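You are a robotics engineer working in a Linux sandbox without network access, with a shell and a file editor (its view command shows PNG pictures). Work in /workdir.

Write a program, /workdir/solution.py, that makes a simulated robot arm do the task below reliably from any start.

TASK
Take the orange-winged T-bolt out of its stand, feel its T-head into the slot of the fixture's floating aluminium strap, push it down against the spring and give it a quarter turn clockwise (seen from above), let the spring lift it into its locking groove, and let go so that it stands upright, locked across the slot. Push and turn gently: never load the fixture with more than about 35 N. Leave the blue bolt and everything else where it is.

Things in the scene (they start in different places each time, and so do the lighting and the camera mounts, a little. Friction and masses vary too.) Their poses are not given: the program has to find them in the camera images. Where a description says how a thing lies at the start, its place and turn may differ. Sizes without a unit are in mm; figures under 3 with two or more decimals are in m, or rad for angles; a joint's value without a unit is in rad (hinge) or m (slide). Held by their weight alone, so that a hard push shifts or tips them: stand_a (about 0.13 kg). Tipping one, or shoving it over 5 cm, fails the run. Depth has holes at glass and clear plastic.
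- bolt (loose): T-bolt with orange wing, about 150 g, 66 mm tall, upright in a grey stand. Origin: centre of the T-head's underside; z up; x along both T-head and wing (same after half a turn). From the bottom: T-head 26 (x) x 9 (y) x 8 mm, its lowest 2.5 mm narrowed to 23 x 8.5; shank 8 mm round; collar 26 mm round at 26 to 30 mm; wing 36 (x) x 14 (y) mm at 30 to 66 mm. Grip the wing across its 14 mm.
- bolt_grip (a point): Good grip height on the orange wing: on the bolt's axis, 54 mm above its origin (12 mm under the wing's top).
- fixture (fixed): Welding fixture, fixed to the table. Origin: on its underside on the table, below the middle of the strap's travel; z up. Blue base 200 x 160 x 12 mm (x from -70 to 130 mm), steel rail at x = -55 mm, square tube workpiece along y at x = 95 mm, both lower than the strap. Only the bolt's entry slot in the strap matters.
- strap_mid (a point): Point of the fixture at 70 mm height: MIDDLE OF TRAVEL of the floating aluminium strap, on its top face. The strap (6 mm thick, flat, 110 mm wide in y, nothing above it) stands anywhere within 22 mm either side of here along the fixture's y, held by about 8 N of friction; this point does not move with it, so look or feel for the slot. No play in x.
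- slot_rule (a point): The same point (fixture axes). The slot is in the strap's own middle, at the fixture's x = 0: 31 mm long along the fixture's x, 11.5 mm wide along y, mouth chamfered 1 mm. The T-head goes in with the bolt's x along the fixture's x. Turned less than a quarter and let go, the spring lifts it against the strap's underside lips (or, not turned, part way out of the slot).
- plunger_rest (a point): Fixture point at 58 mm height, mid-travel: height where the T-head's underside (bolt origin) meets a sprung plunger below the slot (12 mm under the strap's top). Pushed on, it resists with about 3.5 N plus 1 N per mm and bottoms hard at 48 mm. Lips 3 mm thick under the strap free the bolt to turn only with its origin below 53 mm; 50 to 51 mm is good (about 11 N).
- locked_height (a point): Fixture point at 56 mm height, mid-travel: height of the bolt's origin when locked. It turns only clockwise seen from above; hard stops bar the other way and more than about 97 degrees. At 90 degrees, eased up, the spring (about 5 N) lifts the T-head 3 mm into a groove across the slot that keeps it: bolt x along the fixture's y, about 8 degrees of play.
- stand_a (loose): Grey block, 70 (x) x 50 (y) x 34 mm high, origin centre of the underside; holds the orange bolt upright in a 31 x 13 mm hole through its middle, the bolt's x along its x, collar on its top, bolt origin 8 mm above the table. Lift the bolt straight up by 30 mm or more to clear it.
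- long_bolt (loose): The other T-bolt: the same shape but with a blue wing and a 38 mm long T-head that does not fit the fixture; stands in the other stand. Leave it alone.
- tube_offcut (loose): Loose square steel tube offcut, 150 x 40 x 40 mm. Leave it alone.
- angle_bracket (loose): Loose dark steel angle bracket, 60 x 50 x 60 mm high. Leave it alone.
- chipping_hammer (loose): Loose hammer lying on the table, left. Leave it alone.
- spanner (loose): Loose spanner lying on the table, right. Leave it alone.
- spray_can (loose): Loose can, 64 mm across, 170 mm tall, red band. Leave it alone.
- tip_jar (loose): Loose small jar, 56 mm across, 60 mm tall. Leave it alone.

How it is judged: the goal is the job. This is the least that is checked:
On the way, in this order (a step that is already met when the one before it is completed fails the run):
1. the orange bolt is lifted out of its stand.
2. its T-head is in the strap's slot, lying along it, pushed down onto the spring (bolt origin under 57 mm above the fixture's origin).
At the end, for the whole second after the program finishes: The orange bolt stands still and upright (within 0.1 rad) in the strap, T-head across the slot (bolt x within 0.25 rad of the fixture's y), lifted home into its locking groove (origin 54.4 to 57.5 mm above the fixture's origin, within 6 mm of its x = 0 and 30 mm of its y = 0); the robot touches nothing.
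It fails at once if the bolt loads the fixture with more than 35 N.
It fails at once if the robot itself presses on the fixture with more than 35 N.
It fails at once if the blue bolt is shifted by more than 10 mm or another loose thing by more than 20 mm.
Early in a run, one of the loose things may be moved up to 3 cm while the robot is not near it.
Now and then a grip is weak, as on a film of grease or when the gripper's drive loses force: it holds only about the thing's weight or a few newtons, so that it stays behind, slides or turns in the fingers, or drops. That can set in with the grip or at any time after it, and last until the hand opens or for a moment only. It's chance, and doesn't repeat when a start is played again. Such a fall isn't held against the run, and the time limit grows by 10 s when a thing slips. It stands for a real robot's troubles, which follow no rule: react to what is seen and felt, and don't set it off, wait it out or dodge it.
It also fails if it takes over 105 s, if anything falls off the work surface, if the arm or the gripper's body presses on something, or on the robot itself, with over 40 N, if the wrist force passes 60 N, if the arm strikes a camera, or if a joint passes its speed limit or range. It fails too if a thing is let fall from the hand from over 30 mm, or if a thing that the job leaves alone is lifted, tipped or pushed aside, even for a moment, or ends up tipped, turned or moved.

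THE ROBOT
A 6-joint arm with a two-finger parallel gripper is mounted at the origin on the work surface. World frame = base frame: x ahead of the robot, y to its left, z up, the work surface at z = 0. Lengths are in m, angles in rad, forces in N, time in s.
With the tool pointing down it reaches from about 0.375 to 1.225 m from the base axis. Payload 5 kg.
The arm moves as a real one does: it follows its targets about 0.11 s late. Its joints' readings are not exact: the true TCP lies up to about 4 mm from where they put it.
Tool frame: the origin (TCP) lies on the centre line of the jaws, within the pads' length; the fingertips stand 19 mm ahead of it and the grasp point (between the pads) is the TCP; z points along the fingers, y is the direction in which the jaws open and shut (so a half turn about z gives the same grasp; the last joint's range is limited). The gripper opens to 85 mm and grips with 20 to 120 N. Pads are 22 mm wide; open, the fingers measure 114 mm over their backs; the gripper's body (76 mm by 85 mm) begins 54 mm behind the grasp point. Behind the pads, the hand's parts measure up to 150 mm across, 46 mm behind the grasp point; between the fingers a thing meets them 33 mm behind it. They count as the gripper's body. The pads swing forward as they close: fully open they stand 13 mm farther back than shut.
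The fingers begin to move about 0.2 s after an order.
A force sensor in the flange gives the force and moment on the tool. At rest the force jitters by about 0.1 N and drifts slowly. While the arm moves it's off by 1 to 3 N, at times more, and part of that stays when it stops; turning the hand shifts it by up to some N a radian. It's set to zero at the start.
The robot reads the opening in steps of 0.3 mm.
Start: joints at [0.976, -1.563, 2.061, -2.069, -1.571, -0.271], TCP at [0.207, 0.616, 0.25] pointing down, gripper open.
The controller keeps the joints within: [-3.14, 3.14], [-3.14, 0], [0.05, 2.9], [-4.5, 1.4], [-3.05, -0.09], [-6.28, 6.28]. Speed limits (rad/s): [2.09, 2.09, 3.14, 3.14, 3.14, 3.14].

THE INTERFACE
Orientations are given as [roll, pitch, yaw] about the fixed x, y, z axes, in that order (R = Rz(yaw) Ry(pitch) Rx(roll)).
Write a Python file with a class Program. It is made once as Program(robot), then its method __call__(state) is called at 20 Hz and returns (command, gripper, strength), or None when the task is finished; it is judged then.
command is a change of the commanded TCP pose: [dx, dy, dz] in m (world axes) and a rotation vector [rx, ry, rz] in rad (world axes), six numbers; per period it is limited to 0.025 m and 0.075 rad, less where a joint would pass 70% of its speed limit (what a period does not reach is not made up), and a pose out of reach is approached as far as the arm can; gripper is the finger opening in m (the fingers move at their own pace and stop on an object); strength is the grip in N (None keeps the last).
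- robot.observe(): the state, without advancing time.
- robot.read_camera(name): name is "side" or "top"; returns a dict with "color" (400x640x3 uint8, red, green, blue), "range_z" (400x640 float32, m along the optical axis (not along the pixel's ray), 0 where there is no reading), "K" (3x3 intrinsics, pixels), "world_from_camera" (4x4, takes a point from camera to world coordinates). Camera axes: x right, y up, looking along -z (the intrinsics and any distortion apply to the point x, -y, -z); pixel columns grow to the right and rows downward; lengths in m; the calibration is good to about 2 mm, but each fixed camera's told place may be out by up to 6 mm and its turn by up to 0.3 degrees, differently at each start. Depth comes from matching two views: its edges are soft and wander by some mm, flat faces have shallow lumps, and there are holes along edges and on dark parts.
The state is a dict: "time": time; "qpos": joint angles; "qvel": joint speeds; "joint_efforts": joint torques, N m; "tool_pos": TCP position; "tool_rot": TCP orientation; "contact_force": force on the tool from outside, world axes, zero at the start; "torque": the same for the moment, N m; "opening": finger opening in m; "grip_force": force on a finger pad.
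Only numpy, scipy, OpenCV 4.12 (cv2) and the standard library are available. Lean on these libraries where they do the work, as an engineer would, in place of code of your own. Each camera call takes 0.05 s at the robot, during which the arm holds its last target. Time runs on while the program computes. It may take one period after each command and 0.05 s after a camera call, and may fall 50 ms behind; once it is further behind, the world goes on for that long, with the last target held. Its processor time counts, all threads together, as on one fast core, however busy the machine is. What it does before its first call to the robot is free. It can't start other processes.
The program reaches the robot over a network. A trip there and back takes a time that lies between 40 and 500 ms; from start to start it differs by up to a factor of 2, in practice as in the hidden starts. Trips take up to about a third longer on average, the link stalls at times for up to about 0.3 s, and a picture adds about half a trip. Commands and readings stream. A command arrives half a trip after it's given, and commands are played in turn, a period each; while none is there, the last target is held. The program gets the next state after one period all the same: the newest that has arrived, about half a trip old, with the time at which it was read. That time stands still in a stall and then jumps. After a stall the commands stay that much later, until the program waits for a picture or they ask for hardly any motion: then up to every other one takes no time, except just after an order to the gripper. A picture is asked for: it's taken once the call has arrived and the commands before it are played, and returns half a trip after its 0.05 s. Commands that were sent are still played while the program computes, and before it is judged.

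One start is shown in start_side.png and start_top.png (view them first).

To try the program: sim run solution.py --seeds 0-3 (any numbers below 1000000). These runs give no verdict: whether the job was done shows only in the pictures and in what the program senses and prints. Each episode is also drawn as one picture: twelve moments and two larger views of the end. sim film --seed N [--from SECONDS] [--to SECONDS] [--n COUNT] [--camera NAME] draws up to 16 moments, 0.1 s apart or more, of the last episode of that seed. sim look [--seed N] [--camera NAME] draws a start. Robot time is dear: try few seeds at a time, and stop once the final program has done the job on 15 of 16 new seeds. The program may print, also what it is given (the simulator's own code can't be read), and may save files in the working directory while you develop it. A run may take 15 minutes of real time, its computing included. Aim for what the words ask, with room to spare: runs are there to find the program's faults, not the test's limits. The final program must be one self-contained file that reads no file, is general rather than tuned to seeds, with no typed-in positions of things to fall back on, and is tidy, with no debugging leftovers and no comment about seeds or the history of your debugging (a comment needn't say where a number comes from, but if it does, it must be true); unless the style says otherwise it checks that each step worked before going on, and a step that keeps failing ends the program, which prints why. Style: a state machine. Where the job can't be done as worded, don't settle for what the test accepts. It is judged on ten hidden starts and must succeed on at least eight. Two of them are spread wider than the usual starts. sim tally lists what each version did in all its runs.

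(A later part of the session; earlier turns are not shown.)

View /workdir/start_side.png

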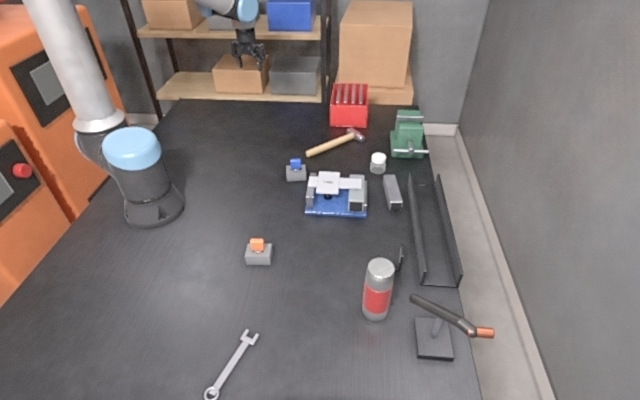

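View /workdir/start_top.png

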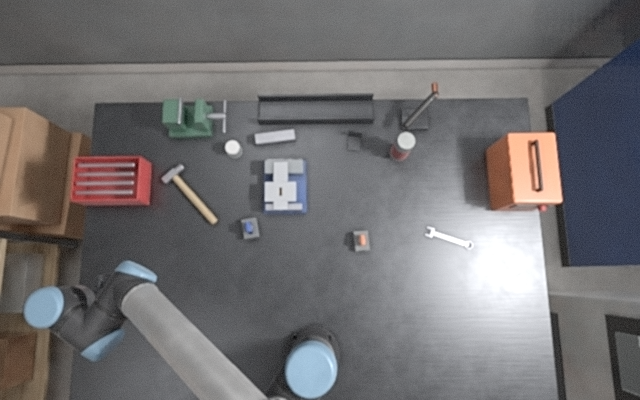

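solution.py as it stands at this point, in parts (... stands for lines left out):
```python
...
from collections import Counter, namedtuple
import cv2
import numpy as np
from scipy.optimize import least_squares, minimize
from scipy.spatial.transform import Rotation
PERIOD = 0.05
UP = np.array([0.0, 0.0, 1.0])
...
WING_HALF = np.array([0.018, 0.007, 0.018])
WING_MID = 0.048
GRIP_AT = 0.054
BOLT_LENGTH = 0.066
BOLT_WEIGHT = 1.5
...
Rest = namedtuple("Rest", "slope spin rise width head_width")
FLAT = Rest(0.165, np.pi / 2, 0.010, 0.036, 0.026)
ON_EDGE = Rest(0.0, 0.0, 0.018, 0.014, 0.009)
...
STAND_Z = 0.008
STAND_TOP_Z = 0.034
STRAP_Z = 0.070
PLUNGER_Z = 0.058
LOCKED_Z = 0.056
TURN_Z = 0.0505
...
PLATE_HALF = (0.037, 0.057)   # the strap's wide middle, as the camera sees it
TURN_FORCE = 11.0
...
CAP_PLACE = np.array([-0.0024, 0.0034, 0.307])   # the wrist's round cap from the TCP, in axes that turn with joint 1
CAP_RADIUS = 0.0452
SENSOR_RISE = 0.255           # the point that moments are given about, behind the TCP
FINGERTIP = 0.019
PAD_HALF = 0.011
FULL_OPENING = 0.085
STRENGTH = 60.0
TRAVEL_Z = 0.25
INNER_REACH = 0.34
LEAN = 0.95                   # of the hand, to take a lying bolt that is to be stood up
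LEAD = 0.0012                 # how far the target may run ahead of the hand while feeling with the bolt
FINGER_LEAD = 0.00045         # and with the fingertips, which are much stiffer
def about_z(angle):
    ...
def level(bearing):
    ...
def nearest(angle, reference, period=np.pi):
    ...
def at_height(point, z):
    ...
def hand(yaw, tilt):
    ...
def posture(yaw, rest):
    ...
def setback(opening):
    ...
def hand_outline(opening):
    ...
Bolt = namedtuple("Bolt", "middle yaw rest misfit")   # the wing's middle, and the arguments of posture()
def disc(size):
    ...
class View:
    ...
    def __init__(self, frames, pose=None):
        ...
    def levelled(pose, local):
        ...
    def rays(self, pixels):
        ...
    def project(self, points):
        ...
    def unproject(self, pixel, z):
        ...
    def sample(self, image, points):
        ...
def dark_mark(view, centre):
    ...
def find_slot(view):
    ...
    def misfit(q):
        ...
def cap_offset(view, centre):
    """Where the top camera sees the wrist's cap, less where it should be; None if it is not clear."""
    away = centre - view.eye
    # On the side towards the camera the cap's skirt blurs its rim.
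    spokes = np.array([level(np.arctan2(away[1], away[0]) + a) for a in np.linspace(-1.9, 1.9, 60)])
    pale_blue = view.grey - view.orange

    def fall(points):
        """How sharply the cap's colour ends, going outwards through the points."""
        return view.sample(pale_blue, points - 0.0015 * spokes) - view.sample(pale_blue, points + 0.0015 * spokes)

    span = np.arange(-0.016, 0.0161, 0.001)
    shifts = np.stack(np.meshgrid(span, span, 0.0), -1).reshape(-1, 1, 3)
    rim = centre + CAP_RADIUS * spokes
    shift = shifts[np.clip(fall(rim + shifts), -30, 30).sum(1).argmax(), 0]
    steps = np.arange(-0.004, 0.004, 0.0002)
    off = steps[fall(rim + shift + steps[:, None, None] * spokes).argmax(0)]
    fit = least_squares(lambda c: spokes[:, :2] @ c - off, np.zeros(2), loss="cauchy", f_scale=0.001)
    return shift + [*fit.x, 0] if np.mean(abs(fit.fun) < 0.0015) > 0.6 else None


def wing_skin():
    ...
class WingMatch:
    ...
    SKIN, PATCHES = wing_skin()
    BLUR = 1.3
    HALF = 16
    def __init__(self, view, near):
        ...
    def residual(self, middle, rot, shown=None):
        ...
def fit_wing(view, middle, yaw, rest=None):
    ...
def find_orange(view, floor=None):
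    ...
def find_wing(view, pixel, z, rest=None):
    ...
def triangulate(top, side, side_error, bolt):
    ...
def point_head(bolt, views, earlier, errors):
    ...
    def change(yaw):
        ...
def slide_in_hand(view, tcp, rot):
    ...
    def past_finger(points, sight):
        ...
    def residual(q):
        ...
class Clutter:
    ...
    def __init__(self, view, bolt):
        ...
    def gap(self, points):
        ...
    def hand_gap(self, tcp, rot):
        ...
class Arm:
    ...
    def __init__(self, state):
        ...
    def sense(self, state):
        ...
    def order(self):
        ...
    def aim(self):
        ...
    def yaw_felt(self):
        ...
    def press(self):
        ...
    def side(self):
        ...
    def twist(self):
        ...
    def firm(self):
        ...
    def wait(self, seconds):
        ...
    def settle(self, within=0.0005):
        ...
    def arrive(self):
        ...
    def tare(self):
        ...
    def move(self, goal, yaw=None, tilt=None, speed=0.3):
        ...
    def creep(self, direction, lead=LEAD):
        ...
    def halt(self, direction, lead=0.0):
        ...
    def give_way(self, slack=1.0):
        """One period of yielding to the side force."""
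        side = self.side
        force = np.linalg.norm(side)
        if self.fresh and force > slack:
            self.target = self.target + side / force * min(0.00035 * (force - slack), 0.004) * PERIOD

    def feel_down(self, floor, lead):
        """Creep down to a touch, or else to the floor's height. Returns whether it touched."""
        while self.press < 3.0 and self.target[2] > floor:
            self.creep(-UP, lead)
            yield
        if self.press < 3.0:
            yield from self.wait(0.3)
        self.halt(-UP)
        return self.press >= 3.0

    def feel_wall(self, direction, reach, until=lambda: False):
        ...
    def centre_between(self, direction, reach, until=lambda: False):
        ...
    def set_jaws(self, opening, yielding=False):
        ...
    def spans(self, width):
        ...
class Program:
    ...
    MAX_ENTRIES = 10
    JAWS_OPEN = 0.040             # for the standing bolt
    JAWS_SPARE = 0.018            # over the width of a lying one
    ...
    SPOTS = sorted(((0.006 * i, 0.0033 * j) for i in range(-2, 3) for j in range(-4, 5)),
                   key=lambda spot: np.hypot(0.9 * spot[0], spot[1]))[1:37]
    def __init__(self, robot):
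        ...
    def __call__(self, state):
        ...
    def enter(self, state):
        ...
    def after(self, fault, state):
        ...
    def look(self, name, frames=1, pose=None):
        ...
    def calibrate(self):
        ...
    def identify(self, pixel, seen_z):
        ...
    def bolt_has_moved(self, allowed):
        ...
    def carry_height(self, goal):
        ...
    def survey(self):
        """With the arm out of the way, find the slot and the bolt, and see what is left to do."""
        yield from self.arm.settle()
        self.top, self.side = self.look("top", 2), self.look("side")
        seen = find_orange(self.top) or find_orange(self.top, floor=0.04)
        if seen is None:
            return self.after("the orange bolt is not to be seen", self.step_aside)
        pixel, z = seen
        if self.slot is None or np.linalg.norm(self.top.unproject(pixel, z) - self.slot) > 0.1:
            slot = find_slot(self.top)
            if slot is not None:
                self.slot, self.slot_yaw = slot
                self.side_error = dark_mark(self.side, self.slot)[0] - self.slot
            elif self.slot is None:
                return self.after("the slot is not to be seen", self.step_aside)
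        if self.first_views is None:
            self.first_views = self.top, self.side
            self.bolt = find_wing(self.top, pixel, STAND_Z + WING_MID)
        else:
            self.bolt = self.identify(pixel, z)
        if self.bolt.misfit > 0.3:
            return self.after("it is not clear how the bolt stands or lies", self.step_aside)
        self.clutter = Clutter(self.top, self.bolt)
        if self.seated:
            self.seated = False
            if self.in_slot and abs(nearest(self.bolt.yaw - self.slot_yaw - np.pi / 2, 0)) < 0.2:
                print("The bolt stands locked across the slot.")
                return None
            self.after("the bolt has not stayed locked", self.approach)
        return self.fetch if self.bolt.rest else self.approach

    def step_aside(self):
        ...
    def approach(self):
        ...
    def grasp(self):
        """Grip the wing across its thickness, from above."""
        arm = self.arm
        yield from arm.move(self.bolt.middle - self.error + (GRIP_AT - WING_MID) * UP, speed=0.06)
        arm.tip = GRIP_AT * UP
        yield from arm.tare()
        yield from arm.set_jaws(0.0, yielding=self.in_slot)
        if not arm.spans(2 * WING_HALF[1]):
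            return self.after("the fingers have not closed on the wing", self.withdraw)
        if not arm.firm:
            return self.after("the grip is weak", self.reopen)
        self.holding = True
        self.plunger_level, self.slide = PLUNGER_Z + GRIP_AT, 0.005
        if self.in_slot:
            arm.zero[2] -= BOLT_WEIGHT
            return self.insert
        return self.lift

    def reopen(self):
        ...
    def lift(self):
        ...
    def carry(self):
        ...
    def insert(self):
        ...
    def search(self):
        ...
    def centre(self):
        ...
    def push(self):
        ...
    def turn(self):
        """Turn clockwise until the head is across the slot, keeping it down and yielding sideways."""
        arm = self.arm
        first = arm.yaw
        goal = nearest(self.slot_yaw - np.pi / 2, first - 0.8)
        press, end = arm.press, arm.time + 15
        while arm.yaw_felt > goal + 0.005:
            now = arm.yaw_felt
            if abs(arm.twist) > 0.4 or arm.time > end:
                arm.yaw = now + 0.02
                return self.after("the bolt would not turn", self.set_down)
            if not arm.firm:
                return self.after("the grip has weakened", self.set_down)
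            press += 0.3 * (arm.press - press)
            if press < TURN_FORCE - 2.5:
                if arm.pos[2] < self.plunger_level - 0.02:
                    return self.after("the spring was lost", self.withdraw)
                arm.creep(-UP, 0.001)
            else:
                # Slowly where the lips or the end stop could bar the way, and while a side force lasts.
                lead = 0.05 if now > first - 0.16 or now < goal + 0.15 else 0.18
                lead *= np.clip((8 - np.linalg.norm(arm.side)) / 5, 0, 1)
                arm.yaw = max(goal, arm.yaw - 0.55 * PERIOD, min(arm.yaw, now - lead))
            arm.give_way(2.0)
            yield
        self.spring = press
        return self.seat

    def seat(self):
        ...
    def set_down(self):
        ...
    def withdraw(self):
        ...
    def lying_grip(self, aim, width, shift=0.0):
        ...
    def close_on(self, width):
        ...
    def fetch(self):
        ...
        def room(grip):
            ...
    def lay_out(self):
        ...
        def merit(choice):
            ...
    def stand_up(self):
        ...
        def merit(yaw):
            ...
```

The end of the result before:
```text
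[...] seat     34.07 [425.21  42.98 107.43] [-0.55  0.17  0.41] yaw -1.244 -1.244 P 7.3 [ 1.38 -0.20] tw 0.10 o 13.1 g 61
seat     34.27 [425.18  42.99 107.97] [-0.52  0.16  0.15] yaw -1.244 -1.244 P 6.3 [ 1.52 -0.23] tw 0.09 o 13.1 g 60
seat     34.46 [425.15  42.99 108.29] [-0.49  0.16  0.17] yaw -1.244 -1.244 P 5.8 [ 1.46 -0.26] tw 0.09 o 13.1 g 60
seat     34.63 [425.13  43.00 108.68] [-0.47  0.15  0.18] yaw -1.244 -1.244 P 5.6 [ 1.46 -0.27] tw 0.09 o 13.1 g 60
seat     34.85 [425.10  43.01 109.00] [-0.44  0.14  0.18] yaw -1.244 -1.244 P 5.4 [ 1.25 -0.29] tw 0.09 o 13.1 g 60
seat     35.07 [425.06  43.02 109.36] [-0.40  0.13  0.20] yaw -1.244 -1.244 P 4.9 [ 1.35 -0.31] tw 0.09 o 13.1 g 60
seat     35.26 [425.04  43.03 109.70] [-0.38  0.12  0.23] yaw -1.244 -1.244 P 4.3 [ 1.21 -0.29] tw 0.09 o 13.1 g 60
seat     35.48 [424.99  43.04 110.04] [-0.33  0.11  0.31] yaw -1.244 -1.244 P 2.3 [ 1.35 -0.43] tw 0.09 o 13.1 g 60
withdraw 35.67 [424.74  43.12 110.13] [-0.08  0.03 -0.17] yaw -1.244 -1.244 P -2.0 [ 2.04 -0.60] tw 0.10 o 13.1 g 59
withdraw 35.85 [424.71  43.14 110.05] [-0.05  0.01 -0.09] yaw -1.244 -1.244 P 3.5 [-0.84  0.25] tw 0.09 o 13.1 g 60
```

```bash
cd /workdir && cat > dev/v21.py <<'E'
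import pickle,sys,glob,numpy as np,cv2
sys.path.insert(0,'.')
import solution as S
np.set_printoptions(precision=1,suppress=True)
tiles=[]
for f in sorted(glob.glob('data/run_*.pkl')):
    try: log,pics=pickle.load(open(f,'rb'))
    except Exception as e: continue
    if len(pics)<4 or pics[0][1]!='top' or pics[1][1]!='top': continue
    top=S.View([p[2] for p in pics[:2]])
    r=S.find_slot(top)
    if r is None: continue
    slot,yaw=r
    out=[]
    for tag,n,c,st in pics[3:]:
        if n=='top' and tag in('approach','carry'):
            v=S.View([c],top.pose); cen=st['tool_pos']+S.about_z(st['qpos'][0]).apply(S.CAP_PLACE); o=S.cap_offset(v,cen)
            out.append('ok' if o is not None else 'NONE')
            if o is None:
                u,w=np.round(v.project(cen)).astype(int)
                t=cv2.resize(c['color'][w-40:w+40,u-40:u+40],None,fx=5,fy=5,interpolation=cv2.INTER_CUBIC)
                ring=np.array([v.project(cen+S.CAP_RADIUS*S.level(a)) for a in np.linspace(0,6.28,24)])
                for p in ring: cv2.circle(t,tuple(((p-[u-40,w-40]+.5)*5).astype(int).tolist()),1,(255,0,0),-1)
                tiles.append(t)
    d=[]
    T=[e for e in log if e['tag']=='turn']
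    tw=(T[-1]['twist']-T[0]['twist']) if T else None
    last=[p for p in pics if p[0]=='survey' and p[1]=='top'][-2:]
    off=None
    if log[-1]['tag']=='end' and last[0][3]['time']>5:
        v=S.View([p[2] for p in last]); s=S.find_orange(v)
        if s: b=S.find_wing(v,s[0],0.106); off=(b.middle-slot)@S.level(yaw)*1e3
    print(f,out,'twist',None if tw is None else round(tw,2),'end x off',None if off is None else round(off,1))
if tiles: cv2.imwrite('dev/caps.png',np.hstack(tiles[:4])[...,::-1])
E
python dev/v21.py
```

```text
data/run_253033.pkl ['ok', 'ok'] twist -0.02 end x off -2.4
data/run_255061.pkl ['ok', 'ok', 'ok', 'ok'] twist 0.06 end x off -1.8
data/run_263821.pkl ['ok', 'ok'] twist 0.19 end x off 2.2
data/run_264519.pkl ['ok', 'ok', 'ok', 'ok'] twist -0.11 end x off 0.9
data/run_265990.pkl ['ok', 'ok'] twist 0.12 end x off 0.8
data/run_267323.pkl ['ok', 'ok'] twist 0.08 end x off -0.5
data/run_268102.pkl ['ok', 'ok', 'ok', 'ok'] twist 0.08 end x off -2.0
data/run_268142.pkl ['ok', 'ok'] twist None end x off None
data/run_272010.pkl ['ok', 'ok', 'ok'] twist -0.17 end x off -0.3
data/run_272430.pkl ['ok', 'ok'] twist 0.08 end x off -1.0
data/run_274000.pkl ['ok', 'NONE'] twist 0.09 end x off -2.5
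data/run_276483.pkl ['ok'] twist None end x off None
data/run_279438.pkl ['ok', 'ok', 'NONE'] twist 0.12 end x off 2.5
data/run_279523.pkl ['ok'] twist None end x off None
data/run_282910.pkl ['ok', 'ok'] twist 0.08 end x off -1.5
data/run_284821.pkl ['NONE', 'ok'] twist -0.1 end x off -0.9
data/run_284861.pkl ['ok', 'ok', 'ok'] twist 0.08 end x off 3.6
data/run_289810.pkl ['ok', 'ok', 'ok'] twist -0.02 end x off -1.8
data/run_292251.pkl ['ok'] twist None end x off None
data/run_294454.pkl ['ok', 'ok', 'ok'] twist -0.08 end x off -0.9
data/run_294895.pkl ['ok', 'ok'] twist 0.04 end x off -2.1
data/run_297391.pkl ['ok', 'ok'] twist 0.04 end x off None
data/run_297857.pkl ['ok', 'ok'] twist 0.11 end x off None
data/run_299037.pkl ['ok', 'ok', 'ok'] twist 0.08 end x off -4.7
```

View /workdir/dev/caps.png

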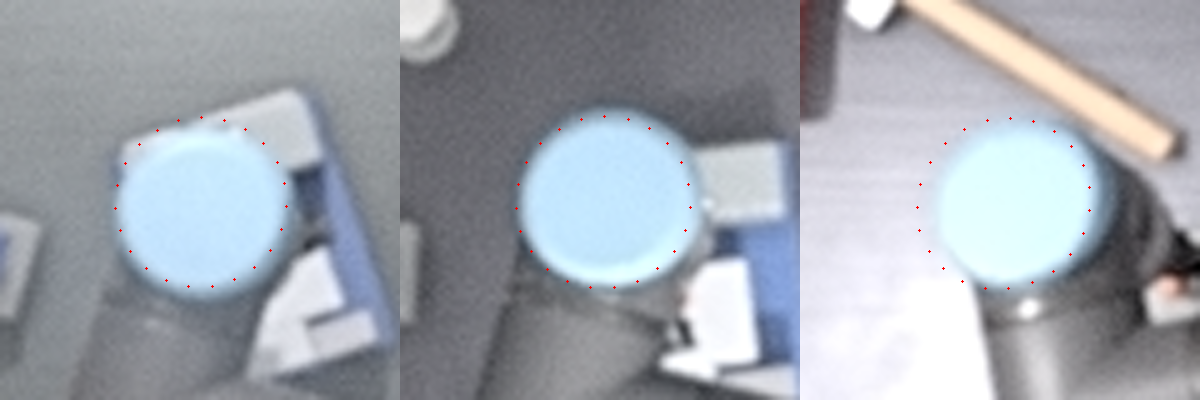

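```bash
cd /workdir && sed 's/    return shift + \[\*fit.x, 0\] if np.mean(abs(fit.fun) < 0.0015) > 0.6 else None/    return shift + [*fit.x, 0], np.mean(abs(fit.fun) < 0.0015), np.mean(abs(fit.fun) < 0.0025)/' solution.py > dev/s2.py && cat > dev/v22.py <<'E'
import pickle,sys,glob,numpy as np,cv2
sys.path.insert(0,'dev')
import s2 as S
np.set_printoptions(precision=1,suppress=True)
neg=[]
for f in sorted(glob.glob('data/run_*.pkl')):
    log,pics=pickle.load(open(f,'rb'))
    if len(pics)<4 or pics[0][1]!='top' or pics[1][1]!='top': continue
    top=S.View([p[2] for p in pics[:2]]); r=S.find_slot(top)
    if r is None: continue
    T=[e for e in log if e['tag']=='seat']
    for tag,n,c,st in pics[3:]:
        if n=='top' and tag in('approach','carry'):
            v=S.View([c],top.pose); cen=st['tool_pos']+S.about_z(st['qpos'][0]).apply(S.CAP_PLACE); o,a,b=S.cap_offset(v,cen)
            neg.append(S.cap_offset(top,cen)[1:])
            if a<0.75: print(f,tag,o*1e3,round(a,2),round(b,2),'slot-final tcp',(r[0]-T[-1]['st']['tool_pos'])[:2]*1e3 if T else None)
neg=np.array(neg); print('no cap in view: ',np.percentile(neg,[50,90,100],axis=0).T.round(2).tolist())
E
python dev/v22.py
```

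```text
data/run_255061.pkl approach [-7.7 -8.   0. ] 0.67 0.8 slot-final tcp [-5.4 -6.7]
data/run_263821.pkl approach [-4.1  0.7  0. ] 0.65 0.72 slot-final tcp [-5.4 -1.9]
data/run_263821.pkl approach [-9.  -2.4  0. ] 0.72 0.83 slot-final tcp [-5.4 -1.9]
data/run_265990.pkl approach [ 1.5 -4.2  0. ] 0.73 0.92 slot-final tcp [ 1.2 -2.4]
data/run_268102.pkl carry [-3.  -4.1  0. ] 0.72 0.83 slot-final tcp [-1.2 -4.8]
data/run_272010.pkl approach [ 0.5 -1.1  0. ] 0.68 0.93 slot-final tcp [-0.2 -4.3]
data/run_272430.pkl carry [-5.9 -1.6  0. ] 0.73 0.82 slot-final tcp [-4.7  0.5]
data/run_274000.pkl carry [-3.3 -0.9  0. ] 0.58 0.78 slot-final tcp [-2.4  0. ]
data/run_279438.pkl approach [ 1.6 -2.1  0. ] 0.53 0.82 slot-final tcp [-2.8 -3.1]
data/run_282910.pkl approach [3.8 1.  0. ] 0.7 0.83 slot-final tcp [5.6 1. ]
data/run_284821.pkl approach [-0.1 -9.5  0. ] 0.58 0.85 slot-final tcp [-1.  -9.2]
data/run_284861.pkl carry [-2.  -4.8  0. ] 0.72 0.97 slot-final tcp [-4.6 -3. ]
data/run_289810.pkl carry [ 2.3 -4.1  0. ] 0.72 0.82 slot-final tcp [ 3.3 -0.4]
data/run_294454.pkl carry [ 0.5 -2.4  0. ] 0.73 0.8 slot-final tcp [ 0.4 -2.1]
data/run_299037.pkl carry [ 1.3 -3.5  0. ] 0.7 0.75 slot-final tcp [ 4.4 -5.5]
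no cap in view:  [[0.47, 0.53, 0.58], [0.63, 0.73, 0.77]]
```

```bash
cd /workdir && cp solution.py dev/solution_before_drift.py && python - <<'E'
s=open('solution.py').read()
def rep(a,b):
    global s
    assert s.count(a)==1,(a,s.count(a)); s=s.replace(a,b)
rep("< 0.0015) > 0.6 else None","< 0.0015) > 0.5 else None")
rep('''    def feel_down(self, floor, lead):
''','''    def relax(self, seconds):
        """Yield to the side force until little is left of it."""
        end = self.time + seconds
        while np.linalg.norm(self.side) > 2.0 and self.time < end:
            self.give_way(0.0)
            yield

    def feel_down(self, floor, lead):
''')
rep('''        yield from arm.set_jaws(0.0, yielding=self.in_slot)
''','''        yield from arm.set_jaws(0.0, yielding=self.in_slot)
        if self.in_slot:
            yield from arm.relax(10)        # rights a bolt that leans with one side of its head in the groove
''')
rep('''        first = arm.yaw
        goal = nearest(self.slot_yaw - np.pi / 2, first - 0.8)
        press, end = arm.press, arm.time + 15
        while arm.yaw_felt > goal + 0.005:
            now = arm.yaw_felt
            if abs(arm.twist) > 0.4 or arm.time > end:
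''','''        first = now = arm.yaw
        goal = nearest(self.slot_yaw - np.pi / 2, first - 0.8)
        press, drift, end = arm.press, 0.0, arm.time + 20
        while arm.yaw_felt > goal + 0.005:
            # The twist reading shifts as the hand turns, but far more slowly than a jam builds up.
            shift, now = 0.6 * abs(arm.yaw_felt - now), arm.yaw_felt
            drift += np.clip(arm.twist - drift, -shift, shift)
            if abs(arm.twist - drift) > 0.4 or arm.time > end:
''')
rep('''            if self.in_slot and abs(nearest(self.bolt.yaw - self.slot_yaw - np.pi / 2, 0)) < 0.2:
''','''            across = abs(nearest(self.bolt.yaw - self.slot_yaw - np.pi / 2, 0)) < 0.2
            upright = abs((self.bolt.middle - self.slot) @ level(self.slot_yaw)) < 0.008
            if self.in_slot and across and upright:
''')
open('solution.py','w').write(s)
E
cat > dev/tail_lean.py <<'E'

_B2=Program
class Program(_B2):
    done=False
    def hook(s,st):
        a=s.arm
        if not s.done and s.tag=='turn' and a.yaw_felt < s.slot_yaw-np.pi/2+0.06+np.round((a.yaw_felt-s.slot_yaw+0.8)/np.pi)*np.pi:
            s.done=True; a.yaw=a.yaw_felt+0.04; s.enter(s.after('INJECTED early release',s.set_down))
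E
cat solution.py dev/tail.py dev/tail_lean.py > dev/run2.py && sim run dev/run2.py --seeds 113,104
```

```text
seed 113: ran (53.54 s, 0.47 s of it while the program computed)
  peaks (forces smoothed over 0.04 s; joint_speed as a share of its limit): {'wrist_N': 15.88, 'joint_speed': 0.33}
  printed:
      0.0 s  survey
      0.7 s  approach
      6.8 s  grasp
      9.0 s  lift
     10.3 s  carry
     14.5 s  insert
     19.9 s  push
     22.0 s  turn
     25.9 s    INJECTED early release
     25.9 s  set_down
     27.0 s  withdraw
     31.7 s  survey
     32.9 s  approach
     38.0 s  grasp
     40.5 s  insert
     41.4 s  push
     43.1 s  turn
     43.1 s  seat
     46.1 s  withdraw
     50.8 s  survey
    The bolt stands locked across the slot.
    /workdir/data/run_279438.pkl
seed 104: ran (58.14 s, 0.46 s of it while the program computed)
  peaks (forces smoothed over 0.04 s; joint_speed as a share of its limit): {'wrist_N': 16.51, 'joint_speed': 0.35}
  printed:
      0.0 s  survey
      0.8 s  approach
      4.5 s  grasp
      6.7 s  lift
      8.1 s  carry
     11.2 s  insert
     14.2 s    the head is held up
     14.2 s  search
     17.5 s  insert
     21.4 s  push
     23.7 s  turn
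     28.1 s    INJECTED early release
     28.1 s  set_down
     30.0 s  withdraw
     35.1 s  survey
     36.3 s  approach
     41.9 s  grasp
     44.2 s  insert
     45.1 s  push
     47.0 s  turn
     47.0 s  seat
     50.1 s  withdraw
     55.2 s  survey
    The bolt stands locked across the slot.
    /workdir/data/run_268102.pkl
seed 104 drawn, picture: /workdir/pics/film_113_104.png
seed 113 drawn, picture: /workdir/pics/film_113_113.png
2 run
```

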